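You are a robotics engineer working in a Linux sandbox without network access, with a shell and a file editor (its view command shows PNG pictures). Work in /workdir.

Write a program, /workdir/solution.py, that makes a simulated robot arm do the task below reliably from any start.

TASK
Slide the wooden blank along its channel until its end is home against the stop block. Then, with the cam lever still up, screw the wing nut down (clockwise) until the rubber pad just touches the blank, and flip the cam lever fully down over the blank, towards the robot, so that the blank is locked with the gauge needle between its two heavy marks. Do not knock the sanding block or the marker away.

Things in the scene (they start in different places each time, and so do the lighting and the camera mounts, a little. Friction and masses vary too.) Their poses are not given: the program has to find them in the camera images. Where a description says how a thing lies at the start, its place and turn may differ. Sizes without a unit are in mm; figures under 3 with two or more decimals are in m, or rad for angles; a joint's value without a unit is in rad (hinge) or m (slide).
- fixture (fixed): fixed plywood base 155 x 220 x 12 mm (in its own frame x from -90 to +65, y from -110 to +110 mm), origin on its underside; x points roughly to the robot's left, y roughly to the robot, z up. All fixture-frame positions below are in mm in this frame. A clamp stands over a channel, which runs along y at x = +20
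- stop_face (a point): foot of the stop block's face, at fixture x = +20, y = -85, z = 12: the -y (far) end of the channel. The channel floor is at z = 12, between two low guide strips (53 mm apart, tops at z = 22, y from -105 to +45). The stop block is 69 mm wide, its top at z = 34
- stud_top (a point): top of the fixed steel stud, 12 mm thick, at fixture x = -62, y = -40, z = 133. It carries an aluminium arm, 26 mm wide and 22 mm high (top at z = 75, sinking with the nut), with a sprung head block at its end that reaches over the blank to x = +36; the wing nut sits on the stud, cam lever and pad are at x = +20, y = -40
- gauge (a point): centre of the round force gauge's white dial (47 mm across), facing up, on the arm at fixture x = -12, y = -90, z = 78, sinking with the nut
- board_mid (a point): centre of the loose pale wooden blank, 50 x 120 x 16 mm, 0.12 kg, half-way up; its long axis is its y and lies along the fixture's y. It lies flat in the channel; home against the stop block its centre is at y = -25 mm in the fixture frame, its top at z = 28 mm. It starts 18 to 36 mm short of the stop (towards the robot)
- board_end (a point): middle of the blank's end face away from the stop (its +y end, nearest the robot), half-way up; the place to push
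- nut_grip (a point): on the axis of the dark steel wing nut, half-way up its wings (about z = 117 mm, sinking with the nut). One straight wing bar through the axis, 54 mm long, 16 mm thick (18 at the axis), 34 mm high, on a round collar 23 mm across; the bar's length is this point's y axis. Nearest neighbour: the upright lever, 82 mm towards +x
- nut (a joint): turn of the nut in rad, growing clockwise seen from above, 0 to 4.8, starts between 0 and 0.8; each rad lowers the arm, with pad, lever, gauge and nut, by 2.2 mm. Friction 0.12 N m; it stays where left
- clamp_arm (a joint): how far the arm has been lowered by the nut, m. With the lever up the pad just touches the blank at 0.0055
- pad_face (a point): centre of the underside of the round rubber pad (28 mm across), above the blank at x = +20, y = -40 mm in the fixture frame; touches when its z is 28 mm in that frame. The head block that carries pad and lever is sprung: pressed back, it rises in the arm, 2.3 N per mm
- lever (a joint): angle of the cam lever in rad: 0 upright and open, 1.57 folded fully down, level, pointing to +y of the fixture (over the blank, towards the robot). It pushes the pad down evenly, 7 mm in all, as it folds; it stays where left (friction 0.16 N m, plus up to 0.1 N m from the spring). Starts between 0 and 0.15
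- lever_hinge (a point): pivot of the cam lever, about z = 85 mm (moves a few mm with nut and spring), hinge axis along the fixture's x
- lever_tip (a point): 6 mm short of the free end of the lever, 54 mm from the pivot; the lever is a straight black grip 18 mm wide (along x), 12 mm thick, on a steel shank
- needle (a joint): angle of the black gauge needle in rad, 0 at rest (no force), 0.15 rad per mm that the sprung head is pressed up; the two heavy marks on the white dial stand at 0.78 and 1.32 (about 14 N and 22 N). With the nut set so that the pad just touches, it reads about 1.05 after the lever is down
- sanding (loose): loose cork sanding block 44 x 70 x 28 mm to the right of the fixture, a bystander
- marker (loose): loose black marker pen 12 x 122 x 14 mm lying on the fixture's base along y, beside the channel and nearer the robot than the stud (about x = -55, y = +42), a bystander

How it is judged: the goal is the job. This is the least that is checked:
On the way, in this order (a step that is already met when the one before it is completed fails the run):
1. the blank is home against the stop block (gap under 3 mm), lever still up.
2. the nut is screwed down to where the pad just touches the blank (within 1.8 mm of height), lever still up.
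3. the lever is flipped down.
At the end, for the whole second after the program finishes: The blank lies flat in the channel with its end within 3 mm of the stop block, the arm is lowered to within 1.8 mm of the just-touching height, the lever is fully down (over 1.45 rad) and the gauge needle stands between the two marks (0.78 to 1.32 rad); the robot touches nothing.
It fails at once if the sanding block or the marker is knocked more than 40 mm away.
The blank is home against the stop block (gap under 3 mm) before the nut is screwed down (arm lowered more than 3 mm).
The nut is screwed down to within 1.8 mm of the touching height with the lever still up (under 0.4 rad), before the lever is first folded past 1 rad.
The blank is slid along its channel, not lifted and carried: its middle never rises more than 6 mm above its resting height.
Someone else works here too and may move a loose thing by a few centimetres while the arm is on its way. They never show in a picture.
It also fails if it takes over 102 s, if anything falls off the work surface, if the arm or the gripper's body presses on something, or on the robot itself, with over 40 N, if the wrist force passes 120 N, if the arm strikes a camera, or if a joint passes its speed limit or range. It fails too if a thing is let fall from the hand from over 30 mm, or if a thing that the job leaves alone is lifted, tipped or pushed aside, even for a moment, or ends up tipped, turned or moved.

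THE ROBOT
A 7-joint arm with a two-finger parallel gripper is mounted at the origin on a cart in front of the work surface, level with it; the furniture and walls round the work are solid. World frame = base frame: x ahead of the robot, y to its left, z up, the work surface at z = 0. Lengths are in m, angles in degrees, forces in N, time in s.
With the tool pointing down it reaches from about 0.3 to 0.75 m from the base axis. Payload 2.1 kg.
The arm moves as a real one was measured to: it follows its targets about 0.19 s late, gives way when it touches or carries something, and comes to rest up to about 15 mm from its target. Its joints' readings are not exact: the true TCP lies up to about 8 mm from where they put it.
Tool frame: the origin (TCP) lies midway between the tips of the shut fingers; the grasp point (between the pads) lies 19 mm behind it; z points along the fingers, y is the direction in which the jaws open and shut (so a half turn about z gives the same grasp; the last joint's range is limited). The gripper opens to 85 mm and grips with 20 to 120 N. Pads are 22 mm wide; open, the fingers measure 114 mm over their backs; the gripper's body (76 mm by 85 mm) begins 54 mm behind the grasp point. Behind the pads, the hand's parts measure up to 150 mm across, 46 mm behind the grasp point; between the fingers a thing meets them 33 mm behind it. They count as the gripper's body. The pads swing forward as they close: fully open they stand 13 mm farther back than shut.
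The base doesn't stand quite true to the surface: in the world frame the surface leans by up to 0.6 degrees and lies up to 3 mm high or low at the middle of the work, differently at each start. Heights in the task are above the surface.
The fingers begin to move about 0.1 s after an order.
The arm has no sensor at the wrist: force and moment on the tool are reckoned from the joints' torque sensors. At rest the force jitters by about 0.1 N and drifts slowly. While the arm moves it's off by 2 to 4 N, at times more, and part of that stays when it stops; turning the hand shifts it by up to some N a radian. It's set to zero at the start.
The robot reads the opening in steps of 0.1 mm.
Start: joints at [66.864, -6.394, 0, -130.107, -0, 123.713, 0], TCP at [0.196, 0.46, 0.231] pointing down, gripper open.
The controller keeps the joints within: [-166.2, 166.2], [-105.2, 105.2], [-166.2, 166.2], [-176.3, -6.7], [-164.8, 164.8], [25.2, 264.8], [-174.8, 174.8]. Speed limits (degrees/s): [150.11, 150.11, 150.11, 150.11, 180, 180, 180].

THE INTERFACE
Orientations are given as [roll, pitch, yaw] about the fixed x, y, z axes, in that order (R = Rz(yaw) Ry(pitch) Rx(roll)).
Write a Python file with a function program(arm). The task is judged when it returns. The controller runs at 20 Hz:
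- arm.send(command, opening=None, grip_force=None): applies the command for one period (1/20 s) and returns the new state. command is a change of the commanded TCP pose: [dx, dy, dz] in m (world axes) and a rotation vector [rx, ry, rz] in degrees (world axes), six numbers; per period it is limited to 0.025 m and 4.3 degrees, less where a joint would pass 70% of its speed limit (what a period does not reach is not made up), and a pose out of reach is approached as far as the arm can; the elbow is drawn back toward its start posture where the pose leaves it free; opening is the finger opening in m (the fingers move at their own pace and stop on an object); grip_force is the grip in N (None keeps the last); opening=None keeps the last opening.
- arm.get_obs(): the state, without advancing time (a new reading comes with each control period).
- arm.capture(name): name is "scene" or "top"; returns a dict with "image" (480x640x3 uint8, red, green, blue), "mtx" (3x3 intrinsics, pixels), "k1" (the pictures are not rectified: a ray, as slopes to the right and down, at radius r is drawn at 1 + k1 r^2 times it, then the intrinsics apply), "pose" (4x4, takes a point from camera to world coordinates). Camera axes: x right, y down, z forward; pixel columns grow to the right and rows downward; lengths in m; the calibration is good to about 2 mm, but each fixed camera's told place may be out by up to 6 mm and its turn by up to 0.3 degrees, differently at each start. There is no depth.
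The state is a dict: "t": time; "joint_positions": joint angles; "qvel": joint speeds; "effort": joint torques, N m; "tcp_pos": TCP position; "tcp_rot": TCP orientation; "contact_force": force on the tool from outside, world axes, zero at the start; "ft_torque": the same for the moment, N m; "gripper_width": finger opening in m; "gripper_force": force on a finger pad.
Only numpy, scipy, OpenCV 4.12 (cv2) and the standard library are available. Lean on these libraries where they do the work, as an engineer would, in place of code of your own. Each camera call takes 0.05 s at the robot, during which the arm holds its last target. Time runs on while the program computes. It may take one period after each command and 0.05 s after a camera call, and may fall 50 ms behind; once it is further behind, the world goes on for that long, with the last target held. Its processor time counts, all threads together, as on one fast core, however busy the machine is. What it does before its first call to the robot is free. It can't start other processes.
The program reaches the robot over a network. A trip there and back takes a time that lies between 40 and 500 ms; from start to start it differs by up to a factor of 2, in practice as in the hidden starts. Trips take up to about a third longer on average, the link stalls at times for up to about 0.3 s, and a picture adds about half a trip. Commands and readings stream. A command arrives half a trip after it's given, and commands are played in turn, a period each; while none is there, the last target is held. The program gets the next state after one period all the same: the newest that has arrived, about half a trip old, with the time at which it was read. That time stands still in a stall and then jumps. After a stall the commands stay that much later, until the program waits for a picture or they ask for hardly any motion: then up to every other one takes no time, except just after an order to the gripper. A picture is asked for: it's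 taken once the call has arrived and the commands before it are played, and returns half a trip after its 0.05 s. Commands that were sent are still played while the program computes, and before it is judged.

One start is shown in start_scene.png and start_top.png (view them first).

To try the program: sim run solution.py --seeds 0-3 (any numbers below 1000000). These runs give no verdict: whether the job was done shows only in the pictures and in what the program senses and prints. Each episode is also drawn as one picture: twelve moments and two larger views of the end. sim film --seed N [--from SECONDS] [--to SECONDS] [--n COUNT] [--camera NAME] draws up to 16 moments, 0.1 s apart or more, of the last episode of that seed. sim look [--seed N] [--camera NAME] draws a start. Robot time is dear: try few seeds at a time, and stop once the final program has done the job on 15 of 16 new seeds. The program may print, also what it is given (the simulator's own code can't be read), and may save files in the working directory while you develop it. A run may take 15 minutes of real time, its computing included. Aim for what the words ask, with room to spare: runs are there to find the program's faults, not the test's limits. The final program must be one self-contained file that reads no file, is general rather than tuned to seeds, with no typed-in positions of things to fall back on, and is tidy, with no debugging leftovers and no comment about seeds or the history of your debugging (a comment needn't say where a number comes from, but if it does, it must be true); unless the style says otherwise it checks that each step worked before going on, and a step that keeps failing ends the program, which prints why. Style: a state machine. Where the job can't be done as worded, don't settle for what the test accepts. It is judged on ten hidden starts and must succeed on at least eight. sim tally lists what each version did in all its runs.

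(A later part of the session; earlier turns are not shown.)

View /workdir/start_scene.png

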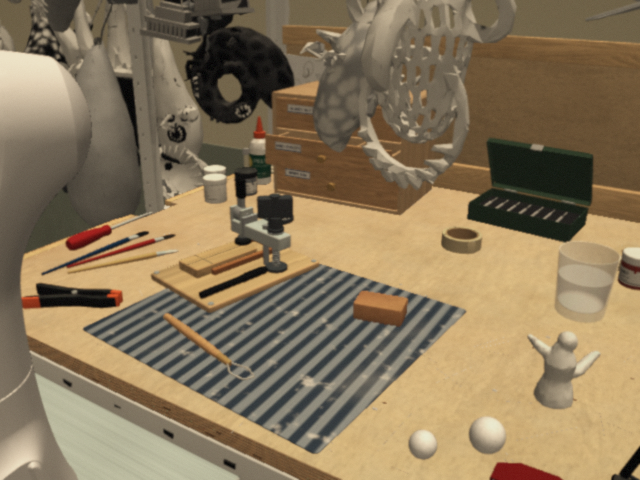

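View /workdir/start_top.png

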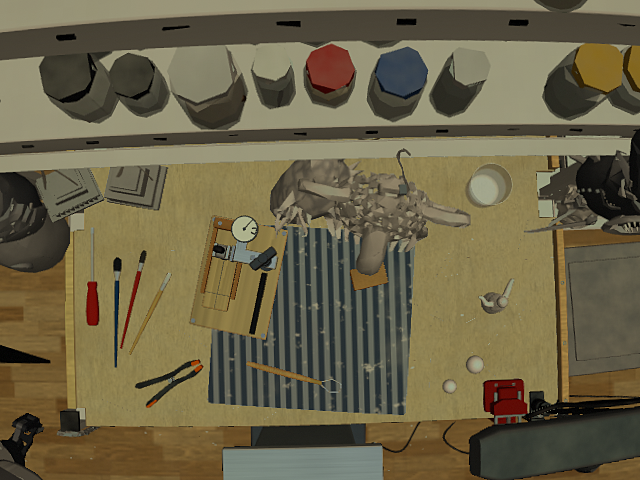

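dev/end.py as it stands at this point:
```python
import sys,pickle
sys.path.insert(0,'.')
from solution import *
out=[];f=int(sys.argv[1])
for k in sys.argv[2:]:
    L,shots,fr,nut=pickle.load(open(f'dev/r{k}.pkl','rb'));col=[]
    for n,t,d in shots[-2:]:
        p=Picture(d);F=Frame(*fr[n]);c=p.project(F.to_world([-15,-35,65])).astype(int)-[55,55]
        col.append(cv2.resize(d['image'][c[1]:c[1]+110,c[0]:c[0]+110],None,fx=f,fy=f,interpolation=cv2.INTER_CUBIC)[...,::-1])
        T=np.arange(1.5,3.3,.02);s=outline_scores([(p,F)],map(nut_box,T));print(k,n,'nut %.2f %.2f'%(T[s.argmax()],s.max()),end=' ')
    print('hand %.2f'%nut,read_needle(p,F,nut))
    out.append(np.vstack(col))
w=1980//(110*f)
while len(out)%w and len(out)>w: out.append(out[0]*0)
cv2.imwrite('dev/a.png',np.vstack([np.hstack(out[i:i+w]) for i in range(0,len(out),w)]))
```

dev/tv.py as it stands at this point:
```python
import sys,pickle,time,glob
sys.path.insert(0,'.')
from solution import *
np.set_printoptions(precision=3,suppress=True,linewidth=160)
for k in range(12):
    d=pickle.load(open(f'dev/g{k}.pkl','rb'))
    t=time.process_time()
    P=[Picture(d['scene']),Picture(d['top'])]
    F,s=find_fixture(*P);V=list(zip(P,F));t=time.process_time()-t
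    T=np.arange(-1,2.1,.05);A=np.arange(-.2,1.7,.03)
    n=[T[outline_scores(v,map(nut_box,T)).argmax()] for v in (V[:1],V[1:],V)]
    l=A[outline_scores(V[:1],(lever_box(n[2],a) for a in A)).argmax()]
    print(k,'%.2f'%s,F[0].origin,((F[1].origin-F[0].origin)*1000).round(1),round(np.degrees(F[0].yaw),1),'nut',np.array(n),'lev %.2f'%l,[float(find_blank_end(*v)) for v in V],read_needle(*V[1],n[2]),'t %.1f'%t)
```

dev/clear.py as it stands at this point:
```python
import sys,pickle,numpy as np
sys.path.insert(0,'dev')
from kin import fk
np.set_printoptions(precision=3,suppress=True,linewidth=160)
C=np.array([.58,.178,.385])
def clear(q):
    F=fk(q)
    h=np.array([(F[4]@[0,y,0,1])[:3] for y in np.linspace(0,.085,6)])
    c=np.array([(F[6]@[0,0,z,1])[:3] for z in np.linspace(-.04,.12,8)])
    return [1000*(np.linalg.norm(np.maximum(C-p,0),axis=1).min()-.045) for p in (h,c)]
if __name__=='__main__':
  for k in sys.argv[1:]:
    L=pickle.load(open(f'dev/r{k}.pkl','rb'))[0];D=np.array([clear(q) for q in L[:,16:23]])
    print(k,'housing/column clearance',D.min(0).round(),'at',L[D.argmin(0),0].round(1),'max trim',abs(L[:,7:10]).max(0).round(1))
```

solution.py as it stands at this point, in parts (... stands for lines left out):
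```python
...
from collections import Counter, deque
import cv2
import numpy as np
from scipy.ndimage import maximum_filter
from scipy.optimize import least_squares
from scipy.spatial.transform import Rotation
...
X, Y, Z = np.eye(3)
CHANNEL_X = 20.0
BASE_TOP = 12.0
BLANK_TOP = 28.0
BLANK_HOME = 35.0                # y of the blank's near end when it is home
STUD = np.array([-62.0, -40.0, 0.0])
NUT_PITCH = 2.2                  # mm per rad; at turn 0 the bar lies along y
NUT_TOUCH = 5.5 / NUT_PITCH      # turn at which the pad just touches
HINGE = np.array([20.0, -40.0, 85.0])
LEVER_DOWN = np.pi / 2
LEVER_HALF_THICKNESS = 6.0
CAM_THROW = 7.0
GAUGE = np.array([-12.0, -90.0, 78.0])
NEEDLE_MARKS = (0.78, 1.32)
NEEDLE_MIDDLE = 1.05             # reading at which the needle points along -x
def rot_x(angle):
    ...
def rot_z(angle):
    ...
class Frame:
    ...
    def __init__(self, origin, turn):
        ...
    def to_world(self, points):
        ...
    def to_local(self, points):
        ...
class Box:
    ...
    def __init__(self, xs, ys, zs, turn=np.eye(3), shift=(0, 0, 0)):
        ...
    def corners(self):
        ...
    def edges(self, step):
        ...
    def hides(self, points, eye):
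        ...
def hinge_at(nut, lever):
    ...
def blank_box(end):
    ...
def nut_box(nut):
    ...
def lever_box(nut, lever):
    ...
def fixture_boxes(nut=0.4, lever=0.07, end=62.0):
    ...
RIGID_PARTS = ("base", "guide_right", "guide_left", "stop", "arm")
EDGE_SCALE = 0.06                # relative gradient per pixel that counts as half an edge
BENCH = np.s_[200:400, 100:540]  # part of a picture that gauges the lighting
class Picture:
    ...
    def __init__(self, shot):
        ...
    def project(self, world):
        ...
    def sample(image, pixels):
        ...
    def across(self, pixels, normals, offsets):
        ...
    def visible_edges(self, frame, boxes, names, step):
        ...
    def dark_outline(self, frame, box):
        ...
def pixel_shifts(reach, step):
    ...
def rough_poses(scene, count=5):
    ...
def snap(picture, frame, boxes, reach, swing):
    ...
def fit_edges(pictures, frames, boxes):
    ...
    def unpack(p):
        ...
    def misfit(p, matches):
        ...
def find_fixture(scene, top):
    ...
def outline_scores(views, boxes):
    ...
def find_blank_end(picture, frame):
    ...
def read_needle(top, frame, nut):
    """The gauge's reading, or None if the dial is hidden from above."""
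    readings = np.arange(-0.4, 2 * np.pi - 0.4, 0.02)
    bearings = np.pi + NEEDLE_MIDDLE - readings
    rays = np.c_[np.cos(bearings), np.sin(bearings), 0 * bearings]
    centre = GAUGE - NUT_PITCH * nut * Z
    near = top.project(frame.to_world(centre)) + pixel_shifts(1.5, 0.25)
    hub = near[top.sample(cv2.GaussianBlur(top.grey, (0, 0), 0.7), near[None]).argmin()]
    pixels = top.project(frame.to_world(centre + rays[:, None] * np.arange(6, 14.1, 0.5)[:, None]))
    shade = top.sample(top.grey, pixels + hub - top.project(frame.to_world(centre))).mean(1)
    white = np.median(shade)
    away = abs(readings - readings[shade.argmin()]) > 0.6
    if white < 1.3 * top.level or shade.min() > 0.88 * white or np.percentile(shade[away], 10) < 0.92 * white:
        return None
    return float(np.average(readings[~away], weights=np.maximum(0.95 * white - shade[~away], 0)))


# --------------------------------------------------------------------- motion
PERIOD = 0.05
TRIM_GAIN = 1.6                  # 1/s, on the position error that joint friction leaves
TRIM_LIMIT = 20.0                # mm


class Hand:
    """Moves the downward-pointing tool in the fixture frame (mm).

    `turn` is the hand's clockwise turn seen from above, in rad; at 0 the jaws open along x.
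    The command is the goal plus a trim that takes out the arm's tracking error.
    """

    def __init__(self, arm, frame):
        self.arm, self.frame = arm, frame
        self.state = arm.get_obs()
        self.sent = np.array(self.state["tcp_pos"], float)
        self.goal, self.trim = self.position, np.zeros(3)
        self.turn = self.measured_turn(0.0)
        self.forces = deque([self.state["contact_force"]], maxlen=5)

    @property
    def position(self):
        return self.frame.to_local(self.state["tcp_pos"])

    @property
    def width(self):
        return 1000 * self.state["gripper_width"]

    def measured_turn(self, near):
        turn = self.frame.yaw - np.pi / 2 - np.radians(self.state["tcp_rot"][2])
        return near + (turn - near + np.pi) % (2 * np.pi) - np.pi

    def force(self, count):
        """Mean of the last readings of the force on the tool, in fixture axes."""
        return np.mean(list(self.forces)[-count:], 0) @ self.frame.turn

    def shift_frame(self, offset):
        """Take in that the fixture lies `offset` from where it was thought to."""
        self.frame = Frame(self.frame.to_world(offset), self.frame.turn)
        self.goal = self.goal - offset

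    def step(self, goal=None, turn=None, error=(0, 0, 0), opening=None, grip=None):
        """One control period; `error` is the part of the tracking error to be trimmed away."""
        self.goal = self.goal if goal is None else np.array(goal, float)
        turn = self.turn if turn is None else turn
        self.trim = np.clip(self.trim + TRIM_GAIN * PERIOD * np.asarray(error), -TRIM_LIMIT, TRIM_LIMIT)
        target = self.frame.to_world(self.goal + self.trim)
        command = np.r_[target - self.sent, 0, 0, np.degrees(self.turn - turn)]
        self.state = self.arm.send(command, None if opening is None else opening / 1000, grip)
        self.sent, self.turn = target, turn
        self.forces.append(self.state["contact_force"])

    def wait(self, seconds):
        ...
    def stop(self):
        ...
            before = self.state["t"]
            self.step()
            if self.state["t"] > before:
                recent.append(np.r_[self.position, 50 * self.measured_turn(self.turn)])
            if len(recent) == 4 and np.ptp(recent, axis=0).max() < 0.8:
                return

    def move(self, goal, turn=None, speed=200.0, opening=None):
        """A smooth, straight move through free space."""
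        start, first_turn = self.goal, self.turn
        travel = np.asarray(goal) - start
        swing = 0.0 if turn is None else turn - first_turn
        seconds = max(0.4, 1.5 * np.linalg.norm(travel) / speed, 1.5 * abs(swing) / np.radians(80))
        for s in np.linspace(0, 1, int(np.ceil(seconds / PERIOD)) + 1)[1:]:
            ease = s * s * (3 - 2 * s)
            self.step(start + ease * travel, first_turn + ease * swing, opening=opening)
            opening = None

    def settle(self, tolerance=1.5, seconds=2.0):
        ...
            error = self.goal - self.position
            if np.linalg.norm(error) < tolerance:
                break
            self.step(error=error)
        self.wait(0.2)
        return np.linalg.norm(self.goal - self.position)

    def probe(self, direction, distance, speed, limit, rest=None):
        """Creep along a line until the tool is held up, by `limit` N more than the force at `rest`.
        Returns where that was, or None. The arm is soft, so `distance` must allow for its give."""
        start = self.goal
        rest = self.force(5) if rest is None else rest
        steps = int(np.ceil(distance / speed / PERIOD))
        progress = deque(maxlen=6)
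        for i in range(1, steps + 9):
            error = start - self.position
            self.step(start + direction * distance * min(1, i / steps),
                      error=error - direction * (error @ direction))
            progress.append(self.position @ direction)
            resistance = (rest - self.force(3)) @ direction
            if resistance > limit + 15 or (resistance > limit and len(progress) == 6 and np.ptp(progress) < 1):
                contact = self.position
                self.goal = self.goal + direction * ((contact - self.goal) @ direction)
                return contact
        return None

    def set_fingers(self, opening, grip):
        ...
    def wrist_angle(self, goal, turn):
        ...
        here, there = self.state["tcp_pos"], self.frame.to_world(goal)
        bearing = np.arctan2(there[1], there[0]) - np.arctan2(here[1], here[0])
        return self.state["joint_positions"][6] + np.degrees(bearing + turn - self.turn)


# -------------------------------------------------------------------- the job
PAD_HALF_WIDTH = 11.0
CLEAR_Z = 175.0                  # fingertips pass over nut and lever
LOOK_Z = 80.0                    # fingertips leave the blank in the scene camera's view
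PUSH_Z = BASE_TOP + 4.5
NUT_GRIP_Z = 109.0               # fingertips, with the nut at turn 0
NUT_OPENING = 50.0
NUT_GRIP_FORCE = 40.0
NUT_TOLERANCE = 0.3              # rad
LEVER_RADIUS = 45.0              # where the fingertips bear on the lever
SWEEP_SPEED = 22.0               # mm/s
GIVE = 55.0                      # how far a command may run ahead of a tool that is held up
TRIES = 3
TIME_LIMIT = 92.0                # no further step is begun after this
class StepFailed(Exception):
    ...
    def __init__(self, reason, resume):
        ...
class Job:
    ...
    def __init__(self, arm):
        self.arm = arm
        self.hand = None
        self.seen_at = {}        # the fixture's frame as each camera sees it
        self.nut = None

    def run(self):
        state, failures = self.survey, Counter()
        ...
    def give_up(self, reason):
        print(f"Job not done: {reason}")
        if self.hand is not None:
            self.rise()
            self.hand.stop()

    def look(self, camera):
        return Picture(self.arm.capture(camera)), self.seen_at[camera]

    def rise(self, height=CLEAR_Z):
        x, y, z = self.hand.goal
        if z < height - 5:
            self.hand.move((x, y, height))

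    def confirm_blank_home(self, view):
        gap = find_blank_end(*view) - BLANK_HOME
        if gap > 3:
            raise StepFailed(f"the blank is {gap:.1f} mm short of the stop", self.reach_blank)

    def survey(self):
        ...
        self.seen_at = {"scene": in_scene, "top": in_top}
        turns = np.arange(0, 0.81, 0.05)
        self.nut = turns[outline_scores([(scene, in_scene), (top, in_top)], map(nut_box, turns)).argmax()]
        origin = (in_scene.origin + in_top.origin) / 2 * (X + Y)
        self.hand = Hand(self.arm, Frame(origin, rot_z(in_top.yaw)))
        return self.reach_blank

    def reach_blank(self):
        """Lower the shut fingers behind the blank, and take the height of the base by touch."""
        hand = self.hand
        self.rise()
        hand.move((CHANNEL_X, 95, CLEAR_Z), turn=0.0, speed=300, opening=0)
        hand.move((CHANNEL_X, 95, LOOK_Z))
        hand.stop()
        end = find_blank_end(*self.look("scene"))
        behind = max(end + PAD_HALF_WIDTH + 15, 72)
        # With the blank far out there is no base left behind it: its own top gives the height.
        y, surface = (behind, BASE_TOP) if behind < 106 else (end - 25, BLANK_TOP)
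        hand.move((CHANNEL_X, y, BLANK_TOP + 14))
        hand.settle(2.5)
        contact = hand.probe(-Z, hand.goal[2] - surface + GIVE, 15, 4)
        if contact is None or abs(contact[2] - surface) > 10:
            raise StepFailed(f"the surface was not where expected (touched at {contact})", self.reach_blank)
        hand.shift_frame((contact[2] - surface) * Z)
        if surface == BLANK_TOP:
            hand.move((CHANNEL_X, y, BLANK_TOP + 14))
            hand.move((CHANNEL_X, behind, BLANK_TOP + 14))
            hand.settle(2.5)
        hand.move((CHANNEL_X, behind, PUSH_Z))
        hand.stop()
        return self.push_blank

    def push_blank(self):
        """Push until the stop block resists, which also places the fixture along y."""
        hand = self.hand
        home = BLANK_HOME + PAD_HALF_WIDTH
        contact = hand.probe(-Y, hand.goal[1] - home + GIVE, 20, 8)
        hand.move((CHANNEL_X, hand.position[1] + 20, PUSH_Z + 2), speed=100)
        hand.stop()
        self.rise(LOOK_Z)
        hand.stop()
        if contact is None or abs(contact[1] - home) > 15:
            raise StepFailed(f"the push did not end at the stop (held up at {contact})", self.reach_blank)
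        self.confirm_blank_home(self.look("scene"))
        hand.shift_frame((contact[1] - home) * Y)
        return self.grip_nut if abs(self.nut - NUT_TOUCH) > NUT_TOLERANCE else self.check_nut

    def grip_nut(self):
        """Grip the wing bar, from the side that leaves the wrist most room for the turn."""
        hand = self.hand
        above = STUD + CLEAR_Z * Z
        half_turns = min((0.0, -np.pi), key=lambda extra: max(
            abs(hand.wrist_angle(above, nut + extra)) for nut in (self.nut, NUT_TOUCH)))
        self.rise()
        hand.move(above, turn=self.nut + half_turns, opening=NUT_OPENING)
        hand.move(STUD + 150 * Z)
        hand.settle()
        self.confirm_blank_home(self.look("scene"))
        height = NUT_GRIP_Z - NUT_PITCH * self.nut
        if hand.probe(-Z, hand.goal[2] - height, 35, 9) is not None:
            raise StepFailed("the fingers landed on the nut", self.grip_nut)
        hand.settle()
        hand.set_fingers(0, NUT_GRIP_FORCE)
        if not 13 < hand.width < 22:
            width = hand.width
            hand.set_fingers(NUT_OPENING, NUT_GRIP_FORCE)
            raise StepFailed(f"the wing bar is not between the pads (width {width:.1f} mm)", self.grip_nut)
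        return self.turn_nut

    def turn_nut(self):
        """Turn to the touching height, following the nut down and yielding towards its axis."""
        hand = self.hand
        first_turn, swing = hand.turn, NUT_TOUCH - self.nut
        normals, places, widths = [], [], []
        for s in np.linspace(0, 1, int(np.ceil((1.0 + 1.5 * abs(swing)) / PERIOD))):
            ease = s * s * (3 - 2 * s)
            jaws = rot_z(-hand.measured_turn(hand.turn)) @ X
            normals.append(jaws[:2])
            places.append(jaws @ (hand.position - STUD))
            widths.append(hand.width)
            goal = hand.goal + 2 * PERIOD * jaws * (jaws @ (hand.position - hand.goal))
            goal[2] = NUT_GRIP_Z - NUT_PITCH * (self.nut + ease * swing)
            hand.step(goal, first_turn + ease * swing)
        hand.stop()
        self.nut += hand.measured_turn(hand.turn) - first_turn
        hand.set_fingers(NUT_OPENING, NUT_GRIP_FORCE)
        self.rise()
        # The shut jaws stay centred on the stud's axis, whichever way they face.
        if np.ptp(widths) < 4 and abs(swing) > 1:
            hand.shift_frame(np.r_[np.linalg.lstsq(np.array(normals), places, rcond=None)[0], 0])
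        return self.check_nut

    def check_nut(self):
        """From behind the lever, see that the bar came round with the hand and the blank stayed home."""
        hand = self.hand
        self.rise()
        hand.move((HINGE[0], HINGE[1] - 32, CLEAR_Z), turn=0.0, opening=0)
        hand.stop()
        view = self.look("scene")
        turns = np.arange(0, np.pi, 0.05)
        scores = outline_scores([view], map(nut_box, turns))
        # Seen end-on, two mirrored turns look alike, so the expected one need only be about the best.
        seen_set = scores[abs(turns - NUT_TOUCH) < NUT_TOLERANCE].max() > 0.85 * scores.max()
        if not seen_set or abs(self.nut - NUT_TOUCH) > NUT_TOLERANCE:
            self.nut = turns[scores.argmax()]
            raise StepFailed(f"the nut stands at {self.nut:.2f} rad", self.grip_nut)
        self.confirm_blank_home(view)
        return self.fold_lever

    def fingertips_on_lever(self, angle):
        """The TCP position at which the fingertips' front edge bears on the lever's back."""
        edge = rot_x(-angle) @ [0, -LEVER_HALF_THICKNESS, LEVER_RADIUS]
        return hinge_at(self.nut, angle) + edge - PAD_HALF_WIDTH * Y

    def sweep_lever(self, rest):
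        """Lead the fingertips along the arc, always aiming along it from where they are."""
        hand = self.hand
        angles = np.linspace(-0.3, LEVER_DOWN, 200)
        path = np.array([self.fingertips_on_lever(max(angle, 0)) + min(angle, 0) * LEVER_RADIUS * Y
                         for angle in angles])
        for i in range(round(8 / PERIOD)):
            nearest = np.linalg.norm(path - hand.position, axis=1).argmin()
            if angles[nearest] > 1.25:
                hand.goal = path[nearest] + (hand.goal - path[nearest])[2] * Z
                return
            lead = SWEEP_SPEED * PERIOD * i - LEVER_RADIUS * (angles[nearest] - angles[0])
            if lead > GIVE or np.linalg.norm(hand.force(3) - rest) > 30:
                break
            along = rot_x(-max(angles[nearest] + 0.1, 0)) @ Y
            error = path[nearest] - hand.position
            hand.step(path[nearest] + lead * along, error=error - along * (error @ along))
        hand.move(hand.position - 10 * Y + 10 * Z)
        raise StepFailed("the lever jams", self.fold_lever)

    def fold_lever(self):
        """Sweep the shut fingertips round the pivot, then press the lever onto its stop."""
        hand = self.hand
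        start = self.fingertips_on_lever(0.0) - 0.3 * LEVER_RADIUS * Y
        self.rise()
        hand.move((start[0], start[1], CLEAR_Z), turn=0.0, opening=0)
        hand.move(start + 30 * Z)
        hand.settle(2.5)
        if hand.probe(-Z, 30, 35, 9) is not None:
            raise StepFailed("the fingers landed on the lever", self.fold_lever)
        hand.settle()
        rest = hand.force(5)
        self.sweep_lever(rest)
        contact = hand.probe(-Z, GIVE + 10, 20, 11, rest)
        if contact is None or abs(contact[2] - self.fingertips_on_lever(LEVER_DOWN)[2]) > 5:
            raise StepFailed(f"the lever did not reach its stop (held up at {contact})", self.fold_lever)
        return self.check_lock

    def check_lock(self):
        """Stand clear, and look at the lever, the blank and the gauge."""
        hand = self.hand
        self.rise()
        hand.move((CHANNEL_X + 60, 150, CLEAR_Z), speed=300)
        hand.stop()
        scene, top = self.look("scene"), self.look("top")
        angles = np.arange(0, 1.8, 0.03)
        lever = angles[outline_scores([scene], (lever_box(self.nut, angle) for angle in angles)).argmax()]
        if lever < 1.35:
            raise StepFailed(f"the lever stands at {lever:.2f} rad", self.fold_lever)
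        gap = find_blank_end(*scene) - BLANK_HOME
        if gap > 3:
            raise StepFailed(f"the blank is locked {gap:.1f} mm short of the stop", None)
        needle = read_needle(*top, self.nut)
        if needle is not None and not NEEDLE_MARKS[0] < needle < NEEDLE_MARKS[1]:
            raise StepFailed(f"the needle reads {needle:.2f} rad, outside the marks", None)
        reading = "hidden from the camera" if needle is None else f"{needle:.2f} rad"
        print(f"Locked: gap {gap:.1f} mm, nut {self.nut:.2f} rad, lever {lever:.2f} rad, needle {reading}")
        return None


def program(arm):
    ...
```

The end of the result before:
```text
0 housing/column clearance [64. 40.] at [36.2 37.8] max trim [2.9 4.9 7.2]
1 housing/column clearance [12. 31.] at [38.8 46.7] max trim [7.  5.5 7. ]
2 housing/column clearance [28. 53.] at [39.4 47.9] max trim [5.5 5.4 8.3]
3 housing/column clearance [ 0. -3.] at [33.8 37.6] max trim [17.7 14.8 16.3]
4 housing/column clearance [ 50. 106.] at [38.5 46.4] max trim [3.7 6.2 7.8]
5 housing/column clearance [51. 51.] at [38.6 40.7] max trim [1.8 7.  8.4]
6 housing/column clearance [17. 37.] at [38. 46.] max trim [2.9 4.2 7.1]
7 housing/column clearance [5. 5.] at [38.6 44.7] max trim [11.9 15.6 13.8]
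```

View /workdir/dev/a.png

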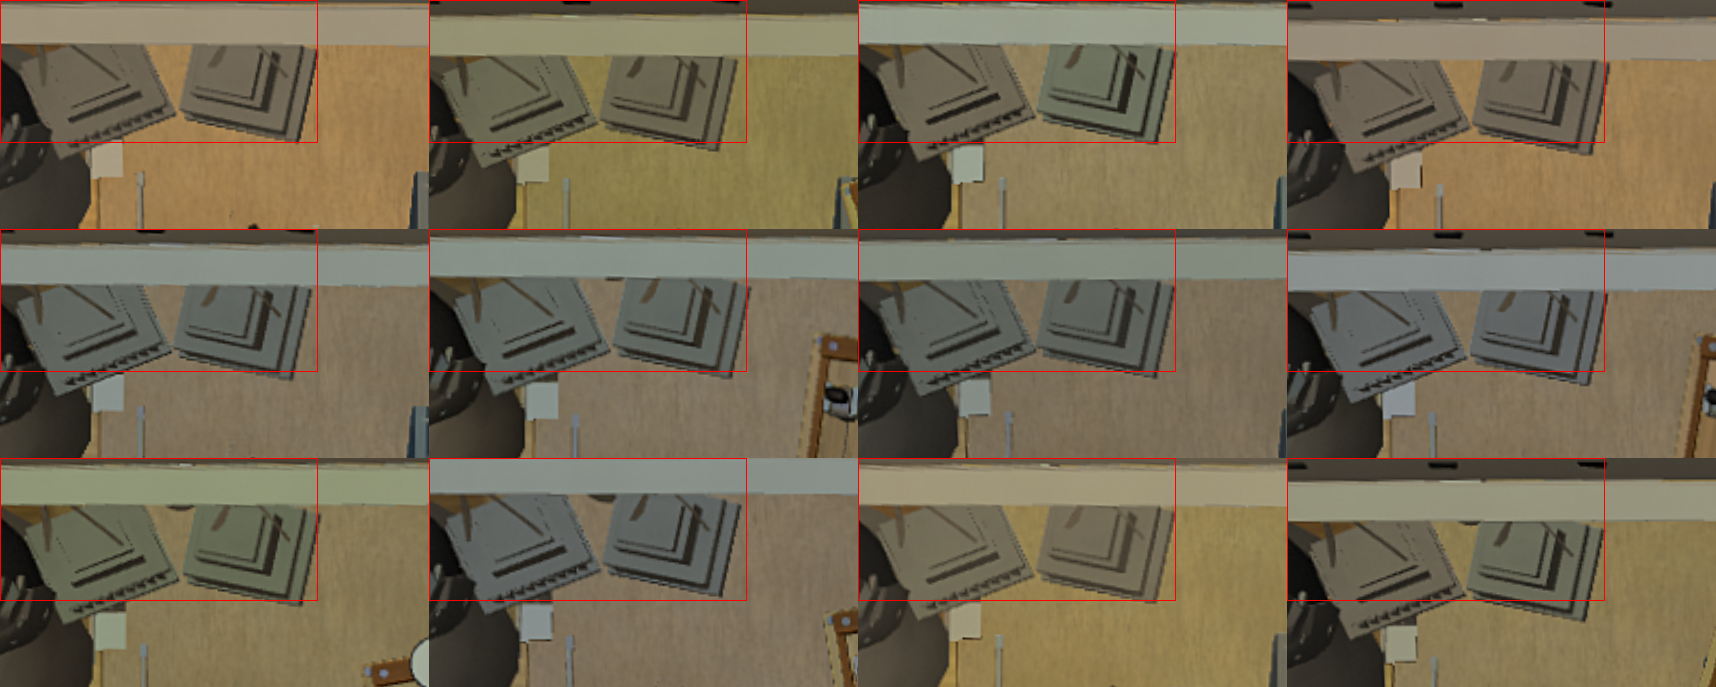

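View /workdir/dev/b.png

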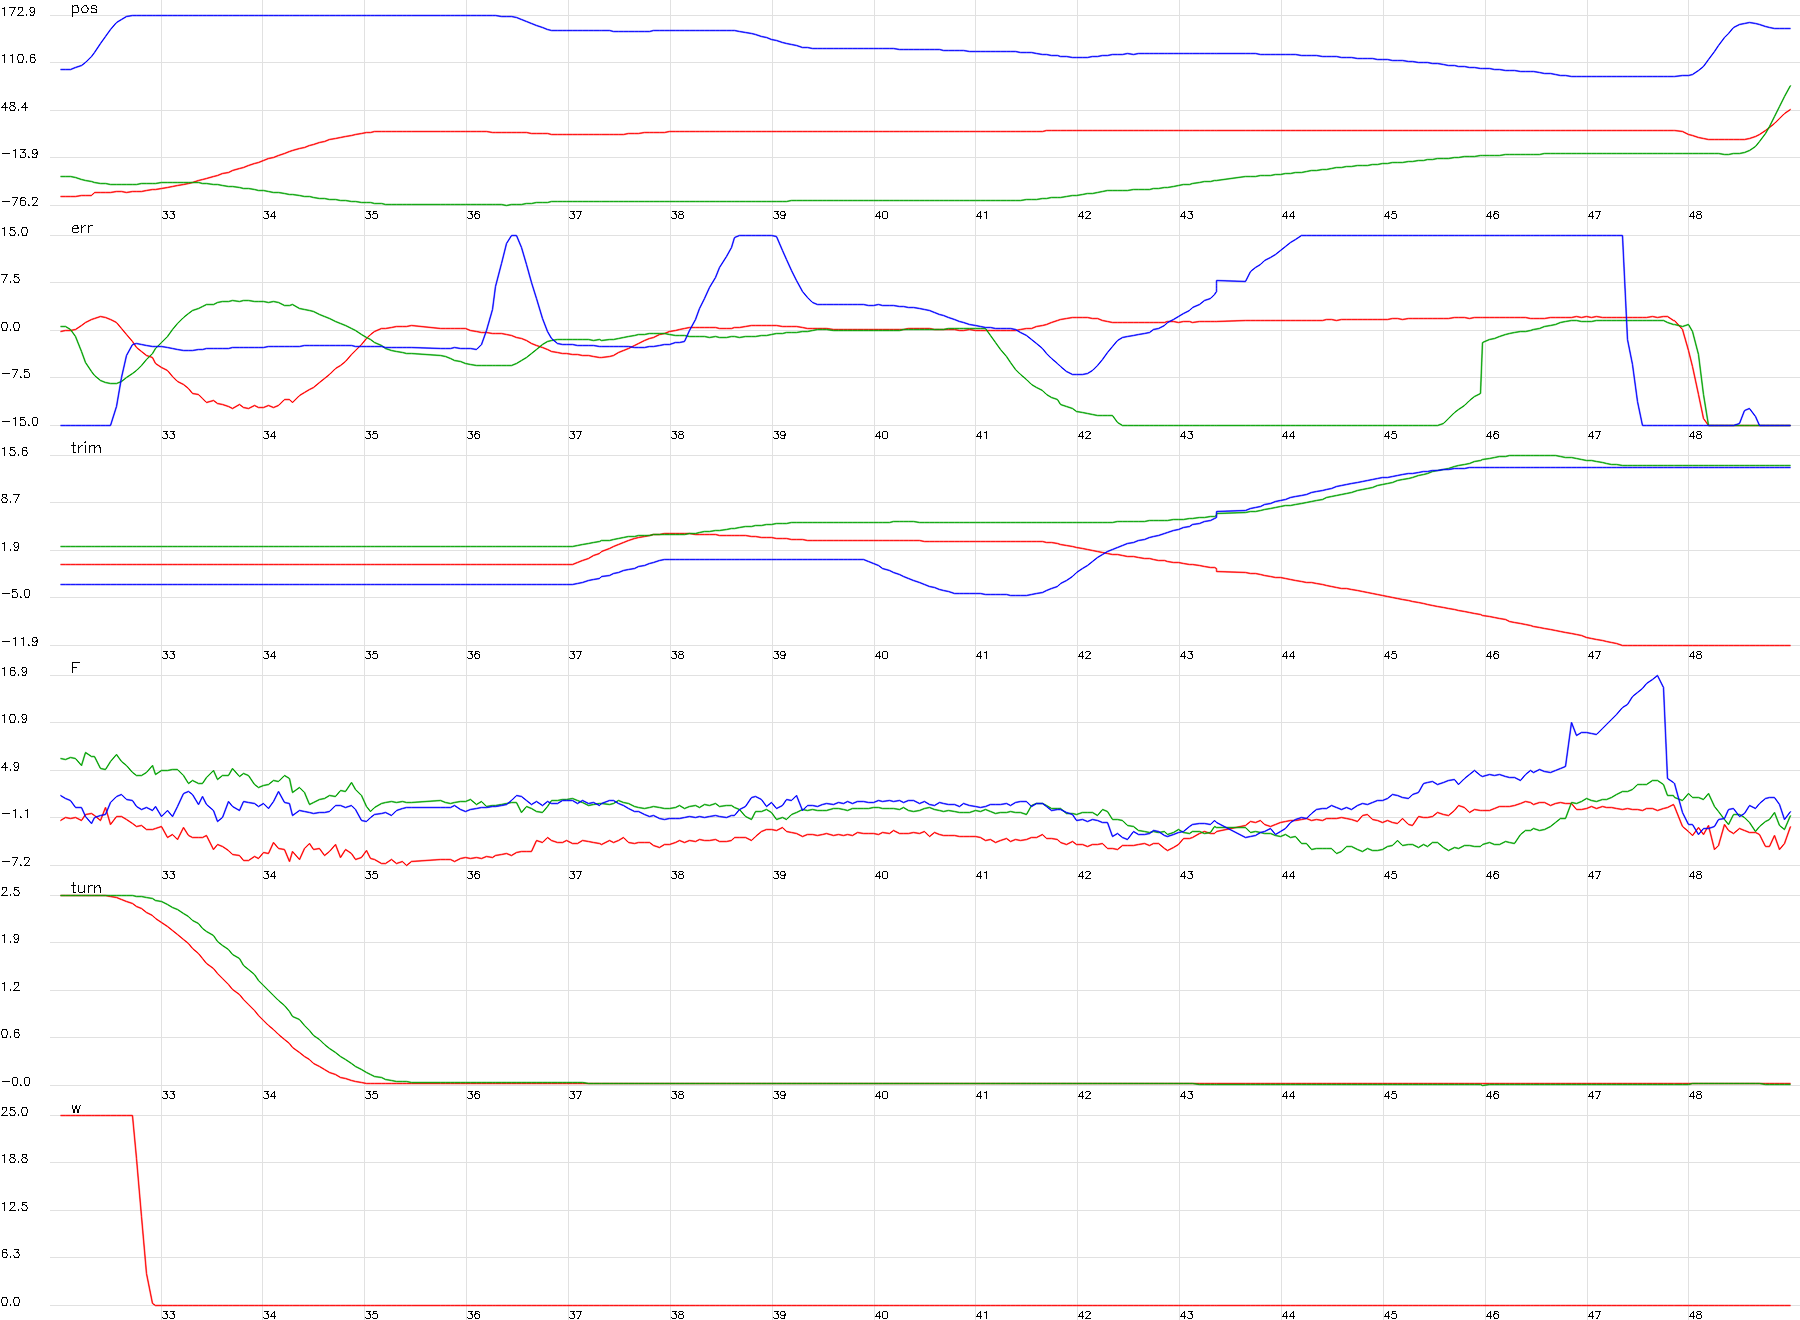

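```bash
cd /workdir; python3 - <<'E'
s=open('solution.py').read()
def rep(a,b):
    global s
    assert s.count(a)==1,a
    s=s.replace(a,b)
rep('''TRIM_LIMIT = 20.0                # mm

''','''TRIM_LIMIT = 20.0                # mm
WRIST_RADIUS = 0.045
# Ornaments hang from the rail at the robot's left, as high as the wrist. The space beyond, left
# of and above this corner (world m, triangulated from the two cameras) is closed to the arm.
NO_GO_CORNER = np.array([0.58, 0.178, 0.385])


def wrist_clearance(frame, goal, lean):
    """Distance (m) of the wrist, taken as two rows of spheres, from the no-go space."""
    tcp, up = frame.to_world(goal), frame.turn @ rot_x(-lean) @ Z
    last_joint = tcp + 0.282 * up
    left = np.cross(up, last_joint * (X + Y))
    left /= np.linalg.norm(left)
    column = tcp + np.outer(np.linspace(0.16, 0.32, 9), up)
    housing = last_joint - 0.088 * np.cross(left, up) + np.outer(np.linspace(0, 0.085, 5), left)
    gaps = np.maximum(NO_GO_CORNER - np.vstack([column, housing]), 0)
    return np.linalg.norm(gaps, axis=1).min() - WRIST_RADIUS


def least_lean(frame, goals, margin, most):
    """The smallest lean, up to `most` degrees, that keeps the wrist `margin` m clear at all the goals."""
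    for lean in np.radians(np.arange(most + 1)):
        if all(wrist_clearance(frame, goal, lean) >= margin for goal in goals):
            break
    return lean


def tool_attitude(frame, turn, lean):
    return Rotation.from_matrix(frame.turn @ rot_x(-lean) @ rot_z(-np.pi / 2 - turn) @ rot_x(np.pi))

''')
rep('''at 0 the jaws open along x.
''','''at 0 the jaws open along x.
    `lean` tips the wrist towards the robot (+y), in rad.
''')
rep('''        self.turn = self.measured_turn(0.0)
''','''        self.lean = 0.0
        self.turn = self.measured_turn(0.0)
''')
rep('''        turn = self.frame.yaw - np.pi / 2 - np.radians(self.state["tcp_rot"][2])
        return near + (turn - near + np.pi) % (2 * np.pi) - np.pi
''','''        attitude = Rotation.from_euler("xyz", self.state["tcp_rot"], degrees=True)
        return near + (tool_attitude(self.frame, near, self.lean).inv() * attitude).as_rotvec()[2]
''')
rep("def step(self, goal=None, turn=None, error","def step(self, goal=None, turn=None, lean=None, error")
rep('''        turn = self.turn if turn is None else turn
''','''        before = tool_attitude(self.frame, self.turn, self.lean)
        self.turn = self.turn if turn is None else turn
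        self.lean = self.lean if lean is None else lean
        rotation = tool_attitude(self.frame, self.turn, self.lean) * before.inv()
''')
rep("0, 0, np.degrees(self.turn - turn)]","rotation.as_rotvec(degrees=True)]")
rep("self.sent, self.turn = target, turn","self.sent = target")
a=s.index("    def move(self");b=s.index("    def probe(")
s=s[:a]+'''    def move(self, goal, turn=None, lean=None, speed=200.0, opening=None):
        """A smooth, straight move through free space."""
        start = np.r_[self.goal, self.turn, self.lean]
        change = np.r_[goal, self.turn if turn is None else turn, self.lean if lean is None else lean] - start
        seconds = 1.5 * max(0.27, np.linalg.norm(change[:3]) / speed,
                            np.hypot(change[3], 2.5 * change[4]) / np.radians(80))
        for s in np.linspace(0, 1, int(np.ceil(seconds / PERIOD)) + 1)[1:]:
            pose = start + s * s * (3 - 2 * s) * change
            self.step(pose[:3], *pose[3:], opening=opening)
            opening = None

    def settle(self, tolerance=1.5):
        """Trim until the tool stands at the goal. Returns False, and lets go, if the arm is held off it."""
        self.stop()
        for _ in range(round(2.5 / PERIOD)):
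            error = self.goal - self.position
            if np.linalg.norm(error) < tolerance:
                break
            self.step(error=error)
        self.wait(0.2)
        if np.linalg.norm(self.goal - self.position) < 4.5:
            return True
        self.move(self.position - self.trim)
        self.goal, self.trim = self.goal + self.trim, np.zeros(3)
        return False

'''+s[b:]
s=s.replace("        self.goal, self.trim = self.goal + self.trim, np.zeros(3)\n","        self.goal, self.trim = self.goal + self.trim, np.zeros(3)\n")
rep('''    def confirm_blank_home(''','''    def settle(self, resume, tolerance=1.5):
        if not self.hand.settle(tolerance):
            self.wrist_margin += 0.015
            raise StepFailed("something holds the arm off its goal", resume)

    def confirm_blank_home(''')
rep('''        self.nut = None
''','''        self.nut = None
        self.wrist_margin = 0.018
        self.push_lines = deque(CHANNEL_X + np.array([0.0, -8.0, 8.0]))
''')
rep("CLEAR_Z = 175.0 ","CLEAR_Z = 170.0 ")
a=s.index("    def reach_blank(");b=s.index("    def turn_nut(")
s=s[:a]+'''    def reach_blank(self):
        """Lower the shut fingers behind the blank, and take the height of the base by touch."""
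        hand, x = self.hand, self.push_lines[0]
        self.rise()
        hand.move((x, 95, CLEAR_Z), turn=0.0, lean=0.0, speed=300, opening=0)
        hand.move((x, 95, LOOK_Z))
        hand.stop()
        end = find_blank_end(*self.look("scene"))
        behind = max(end + PAD_HALF_WIDTH + 15, 72)
        # With the blank far out there is no base left behind it: its own top gives the height.
        y, surface = (behind, BASE_TOP) if behind < 106 else (end - 25, BLANK_TOP)
        hand.move((x, y, BLANK_TOP + 14))
        self.settle(self.reach_blank, 2.5)
        contact = hand.probe(-Z, hand.goal[2] - surface + GIVE, 15, 4)
        if contact is None or not -10 < contact[2] - surface < 12:
            raise StepFailed(f"the surface was not where expected (touched at {contact})", self.reach_blank)
        hand.shift_frame((contact[2] - surface) * Z)
        if surface == BLANK_TOP:
            hand.move((x, y, BLANK_TOP + 14))
            hand.move((x, behind, BLANK_TOP + 14))
            self.settle(self.reach_blank, 2.5)
        hand.move((x, behind, PUSH_Z))
        hand.stop()
        return self.push_blank

    def push_blank(self):
        """Push until the stop block resists, which also places the fixture along y."""
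        hand, x = self.hand, self.push_lines[0]
        home = BLANK_HOME + PAD_HALF_WIDTH
        contact = hand.probe(-Y, hand.goal[1] - home + GIVE, 20, 8)
        hand.move((x, hand.position[1] + 20, PUSH_Z + 2), speed=100)
        hand.stop()
        hand.move((x, 85, LOOK_Z))
        hand.stop()
        gap = find_blank_end(*self.look("scene")) - BLANK_HOME
        if contact is None or abs(contact[1] - home) > 15 or gap > HOME_GAP:
            self.push_lines.rotate(-1)  # the fingers may have met the end of a guide strip
            raise StepFailed(f"the push ended at {contact}, with a gap of {gap:.1f} mm", self.reach_blank)
        hand.shift_frame((contact[1] - home) * Y)
        return self.grip_nut if abs(self.nut - NUT_TOUCH) > NUT_TOLERANCE else self.check_nut

    def go_above_nut(self, turn, lean, opening):
        """Come in on the stud's side of the fixture, where the wrist has most room."""
        hand = self.hand
        self.rise()
        if hand.goal[1] > 50:
            hand.move((STUD[0], 50, CLEAR_Z), lean=lean, opening=opening)
        hand.move(STUD + CLEAR_Z * Z, turn, lean, opening=opening)

    def grip_nut(self):
        """Grip the wing bar, from the side that leaves the last joint most room for the turn."""
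        hand = self.hand
        above = STUD + CLEAR_Z * Z
        half_turn = min((0.0, -np.pi), key=lambda extra: max(
            abs(hand.wrist_angle(above, nut + extra)) for nut in (self.nut, NUT_TOUCH)))
        lean = least_lean(hand.frame, [above, STUD + NUT_GRIP_Z * Z], self.wrist_margin, 12)
        self.go_above_nut(self.nut + half_turn, lean, NUT_OPENING)
        hand.move(self.nut_axis() + 150 * Z)
        self.settle(self.grip_nut)
        self.confirm_blank_home(self.look("scene"))
        height = NUT_GRIP_Z - NUT_PITCH * self.nut
        if hand.probe(-Z, hand.goal[2] - height, 35, 9) is not None:
            raise StepFailed("the fingers landed on the nut", self.grip_nut)
        self.settle(self.grip_nut)
        hand.set_fingers(0, NUT_GRIP_FORCE)
        if not 13 < hand.width < 22:
            width = hand.width
            hand.set_fingers(NUT_OPENING, NUT_GRIP_FORCE)
            raise StepFailed(f"the wing bar is not between the pads (width {width:.1f} mm)", self.grip_nut)
        return self.turn_nut

    def nut_axis(self):
        """Where the TCP is, in plan, when the middle of the grip is on the stud's axis."""
        return STUD - 12 * np.sin(self.hand.lean) * Y

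'''+s[b:]
rep("jaws @ (hand.position - STUD))","jaws @ (hand.position - self.nut_axis()))")
rep('''        if gap > 3:
            raise StepFailed(f"the blank is {gap''','''        if gap > HOME_GAP:
            raise StepFailed(f"the blank is {gap''')
rep('''        if gap > 3:
            raise StepFailed(f"the blank is locked''','''        if gap > HOME_GAP:
            raise StepFailed(f"the blank is locked''')
rep("NUT_GRIP_Z = 109","HOME_GAP = 3.0\nNUT_GRIP_Z = 109")
rep("NUT_GRIP_FORCE = 40.0","NUT_GRIP_FORCE = 35.0")
rep('''        """From behind the lever, see that the bar came round with the hand and the blank stayed home."""
        hand = self.hand
        self.rise()
        hand.move((HINGE[0], HINGE[1] - 32, CLEAR_Z), turn=0.0, opening=0)
''','''        """From above the lever, see that the bar came round with the hand and the blank stayed home."""
        hand = self.hand
        self.go_behind_lever()
''')
rep('''    def check_nut(self):''','''    def go_behind_lever(self):
        """Lean as far as the wrist needs first, then cross over to above the start of the sweep."""
        hand = self.hand
        behind = HINGE[0] * X + (HINGE[1] - 33) * Y
        lean = least_lean(hand.frame, [behind + CLEAR_Z * Z, behind + 120 * Z], self.wrist_margin + 0.012, 35)
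        if lean > hand.lean + 0.02:
            self.go_above_nut(0.0, lean, 0)
        self.rise()
        hand.move(behind + CLEAR_Z * Z, turn=0.0, lean=lean, opening=0)

    def check_nut(self):''')
rep("return hinge_at(self.nut, angle) + edge - PAD_HALF_WIDTH * Y","return hinge_at(self.nut, angle) + edge - rot_x(-self.hand.lean) @ Y * PAD_HALF_WIDTH")
rep("angles = np.linspace(-0.3, LEVER_DOWN, 200)","angles = np.linspace(-self.run_up() / LEVER_RADIUS, LEVER_DOWN, 200)")
rep('''    def sweep_lever(self''','''    def run_up(self):
        """How far behind the lever the fingertips come down, so that a leaning finger clears its tip."""
        return 13 + 15 * np.tan(self.hand.lean)

    def sweep_lever(self''')
rep('''        start = self.fingertips_on_lever(0.0) - 0.3 * LEVER_RADIUS * Y
        self.rise()
        hand.move((start[0], start[1], CLEAR_Z), turn=0.0, opening=0)
        hand.move(start + 30 * Z)
        hand.settle(2.5)
''','''        self.go_behind_lever()
        hand.move(self.fingertips_on_lever(0.0) - self.run_up() * Y + 30 * Z)
        self.settle(self.fold_lever, 2.5)
''')
rep('''self.fold_lever)
        hand.settle()
''','''self.fold_lever)
        self.settle(self.fold_lever)
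''')
rep('''        self.rise()
        hand.move((CHANNEL_X + 60, 150, CLEAR_Z), speed=300)
''','''        hand.trim = np.zeros(3)
        self.rise(130)
        hand.move((CHANNEL_X, 120, CLEAR_Z), lean=0.0)
''')
a=s.index("    near = top.project(frame.to_world(centre))");b=s.index("    white = np.median")
s=s[:a]+'''    shifts = pixel_shifts(1.5, 0.25)
    rim = top.project(frame.to_world(centre + 24.8 * rays[::4]))
    shift = shifts[top.sample(top.grey, rim + shifts[:, None]).mean(1).argmin()]
    pixels = top.project(frame.to_world(centre + rays[:, None] * np.arange(6, 13.1, 0.5)[:, None]))
    shade = top.sample(top.grey, pixels + shift).mean(1)
'''+s[b:]
open('solution.py','w').write(s)
E
grep -n "hand.settle" solution.py; python3 dev/end.py 4 0 5 7 3 | head -3;  OMP_NUM_THREADS=1 python3 dev/tv.py | cut -d']' -f5
python3 - <<'E'
import sys,pickle;sys.path.insert(0,'.');sys.path.insert(0,'dev')
from solution import *
from clear import clear
L,_,fr,_=pickle.load(open('dev/r3.pkl','rb'));F=Frame((fr['top'][0]+fr['scene'][0])/2*(X+Y)+[0,-.005,0],rot_z(np.radians(82.7)))
print('model vs FK',wrist_clearance(F,L[-30,4:7],0)*1000,clear(L[-30,16:23]))
for x,y in ((.58,.145),(.56,.135),(.58,.09),(.53,.14),(.58,0)):
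  for yaw in (72,90,108):
    F=Frame([x,y,0],rot_z(np.radians(yaw)))
    n=least_lean(F,[STUD+170*Z,STUD+109*Z],.018,12);l=least_lean(F,[(20,-73,170),(20,-73,120)],.03,35)
    W=[(20,95,170,0),(20,95,80,0),(20,46,16,0),(20,66,18,0),(20,85,80,0),(20,85,170,0),(-62,50,170,n),(-62,-40,170,n),(-62,-40,104,n),(-62,-40,170,n),(-62,-40,170,l),(20,-73,170,l),(20,-80,125,l),(20,-5,92,l),(20,-5,130,l),(20,120,170,0)]
    W=np.array(W,float);c=[min(wrist_clearance(F,p[:3],p[3]) for p in np.linspace(a,b,12))*1000 for a,b in zip(W,W[1:])]
    print(x,y,yaw,'lean',np.degrees([n,l]).round(),np.round(c).astype(int))
E
```

View /workdir/dev/a.png

```text
554:        if not self.hand.settle(tolerance):
0 scene nut 2.54 0.51 0 top nut 2.54 0.35 hand 2.47 0.9811211191150088
5 scene nut 2.48 0.51 5 top nut 2.48 0.46 hand 2.47 0.8644569189177416
7 scene nut 2.52 0.46 7 top nut 2.52 0.43 hand 2.48 0.975938332785834
 None t 0.3
 0.029231102673978302 t 0.3
 None t 0.4
 0.17948465008140405 t 0.5
 None t 0.6
 -0.018727861204653366 t 0.6
 None t 0.5
 -0.01908119960512064 t 0.5
 -0.016775525803123706 t 0.5
 -0.019959572765583685 t 0.6
 None t 0.3
 -0.07053094639287653 t 0.3
model vs FK -5.001897073403552 [np.float64(0.6276555401483613), np.float64(-2.6880998896429005)]
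0.58 0.145 72 lean [ 0. 35.] [39 14 17 22 30 28 40 40 40 40 11 11 31 87 63]
0.58 0.145 90 lean [ 1. 35.] [51 23 23 33 41 39 22 22 22 22 20 20 40 98 76]
0.58 0.145 108 lean [ 5. 35.] [ 61  30  30  42  51  51  22  22  22  22  28  28  48 106  86]
0.56 0.135 72 lean [ 0. 35.] [ 59  31  31  42  50  49  61  61  61  61  29  29  47 104  83]
0.56 0.135 90 lean [ 0. 33.] [ 72  40  40  54  62  61  39  39  39  39  32  32  50 108  97]
0.56 0.135 108 lean [ 0. 31.] [ 83  49  49  64  73  69  20  20  20  20  32  32  49 111 105]
0.58 0.09 72 lean [ 0. 35.] [48 33 38 37 41 41 60 60 60 60 31 31 44 91 68]
0.58 0.09 90 lean [ 0. 27.] [72 50 51 58 64 64 41 41 41 41 31 31 38 86 84]
0.58 0.09 108 lean [ 0. 23.] [93 64 64 76 84 84 22 22 22 22 31 31 38 91 91]
0.53 0.14 72 lean [ 0. 28.] [ 89  55  55  71  80  79  69  69  69  69  30  30  44 105 104]
0.53 0.14 90 lean [ 0. 26.] [101  64  64  81  91  86  55  55  55  55  31  31  44 109 109]
0.53 0.14 108 lean [ 0. 25.] [109  71  71  89  99  88  40  40  40  40  33  33  46 112 112]
0.58 0 72 lean [0. 0.] [110 106 112 106 107 107 120 120 120 120  52  52  51  67  67]
0.58 0 90 lean [0. 0.] [139 126 127 131 134 134 107 107 107 107  33  31  31  70  70]
0.58 0 108 lean [0. 3.] [164 141 141 153 155 142  91  91  91  91  30  25  25  87  87]
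```

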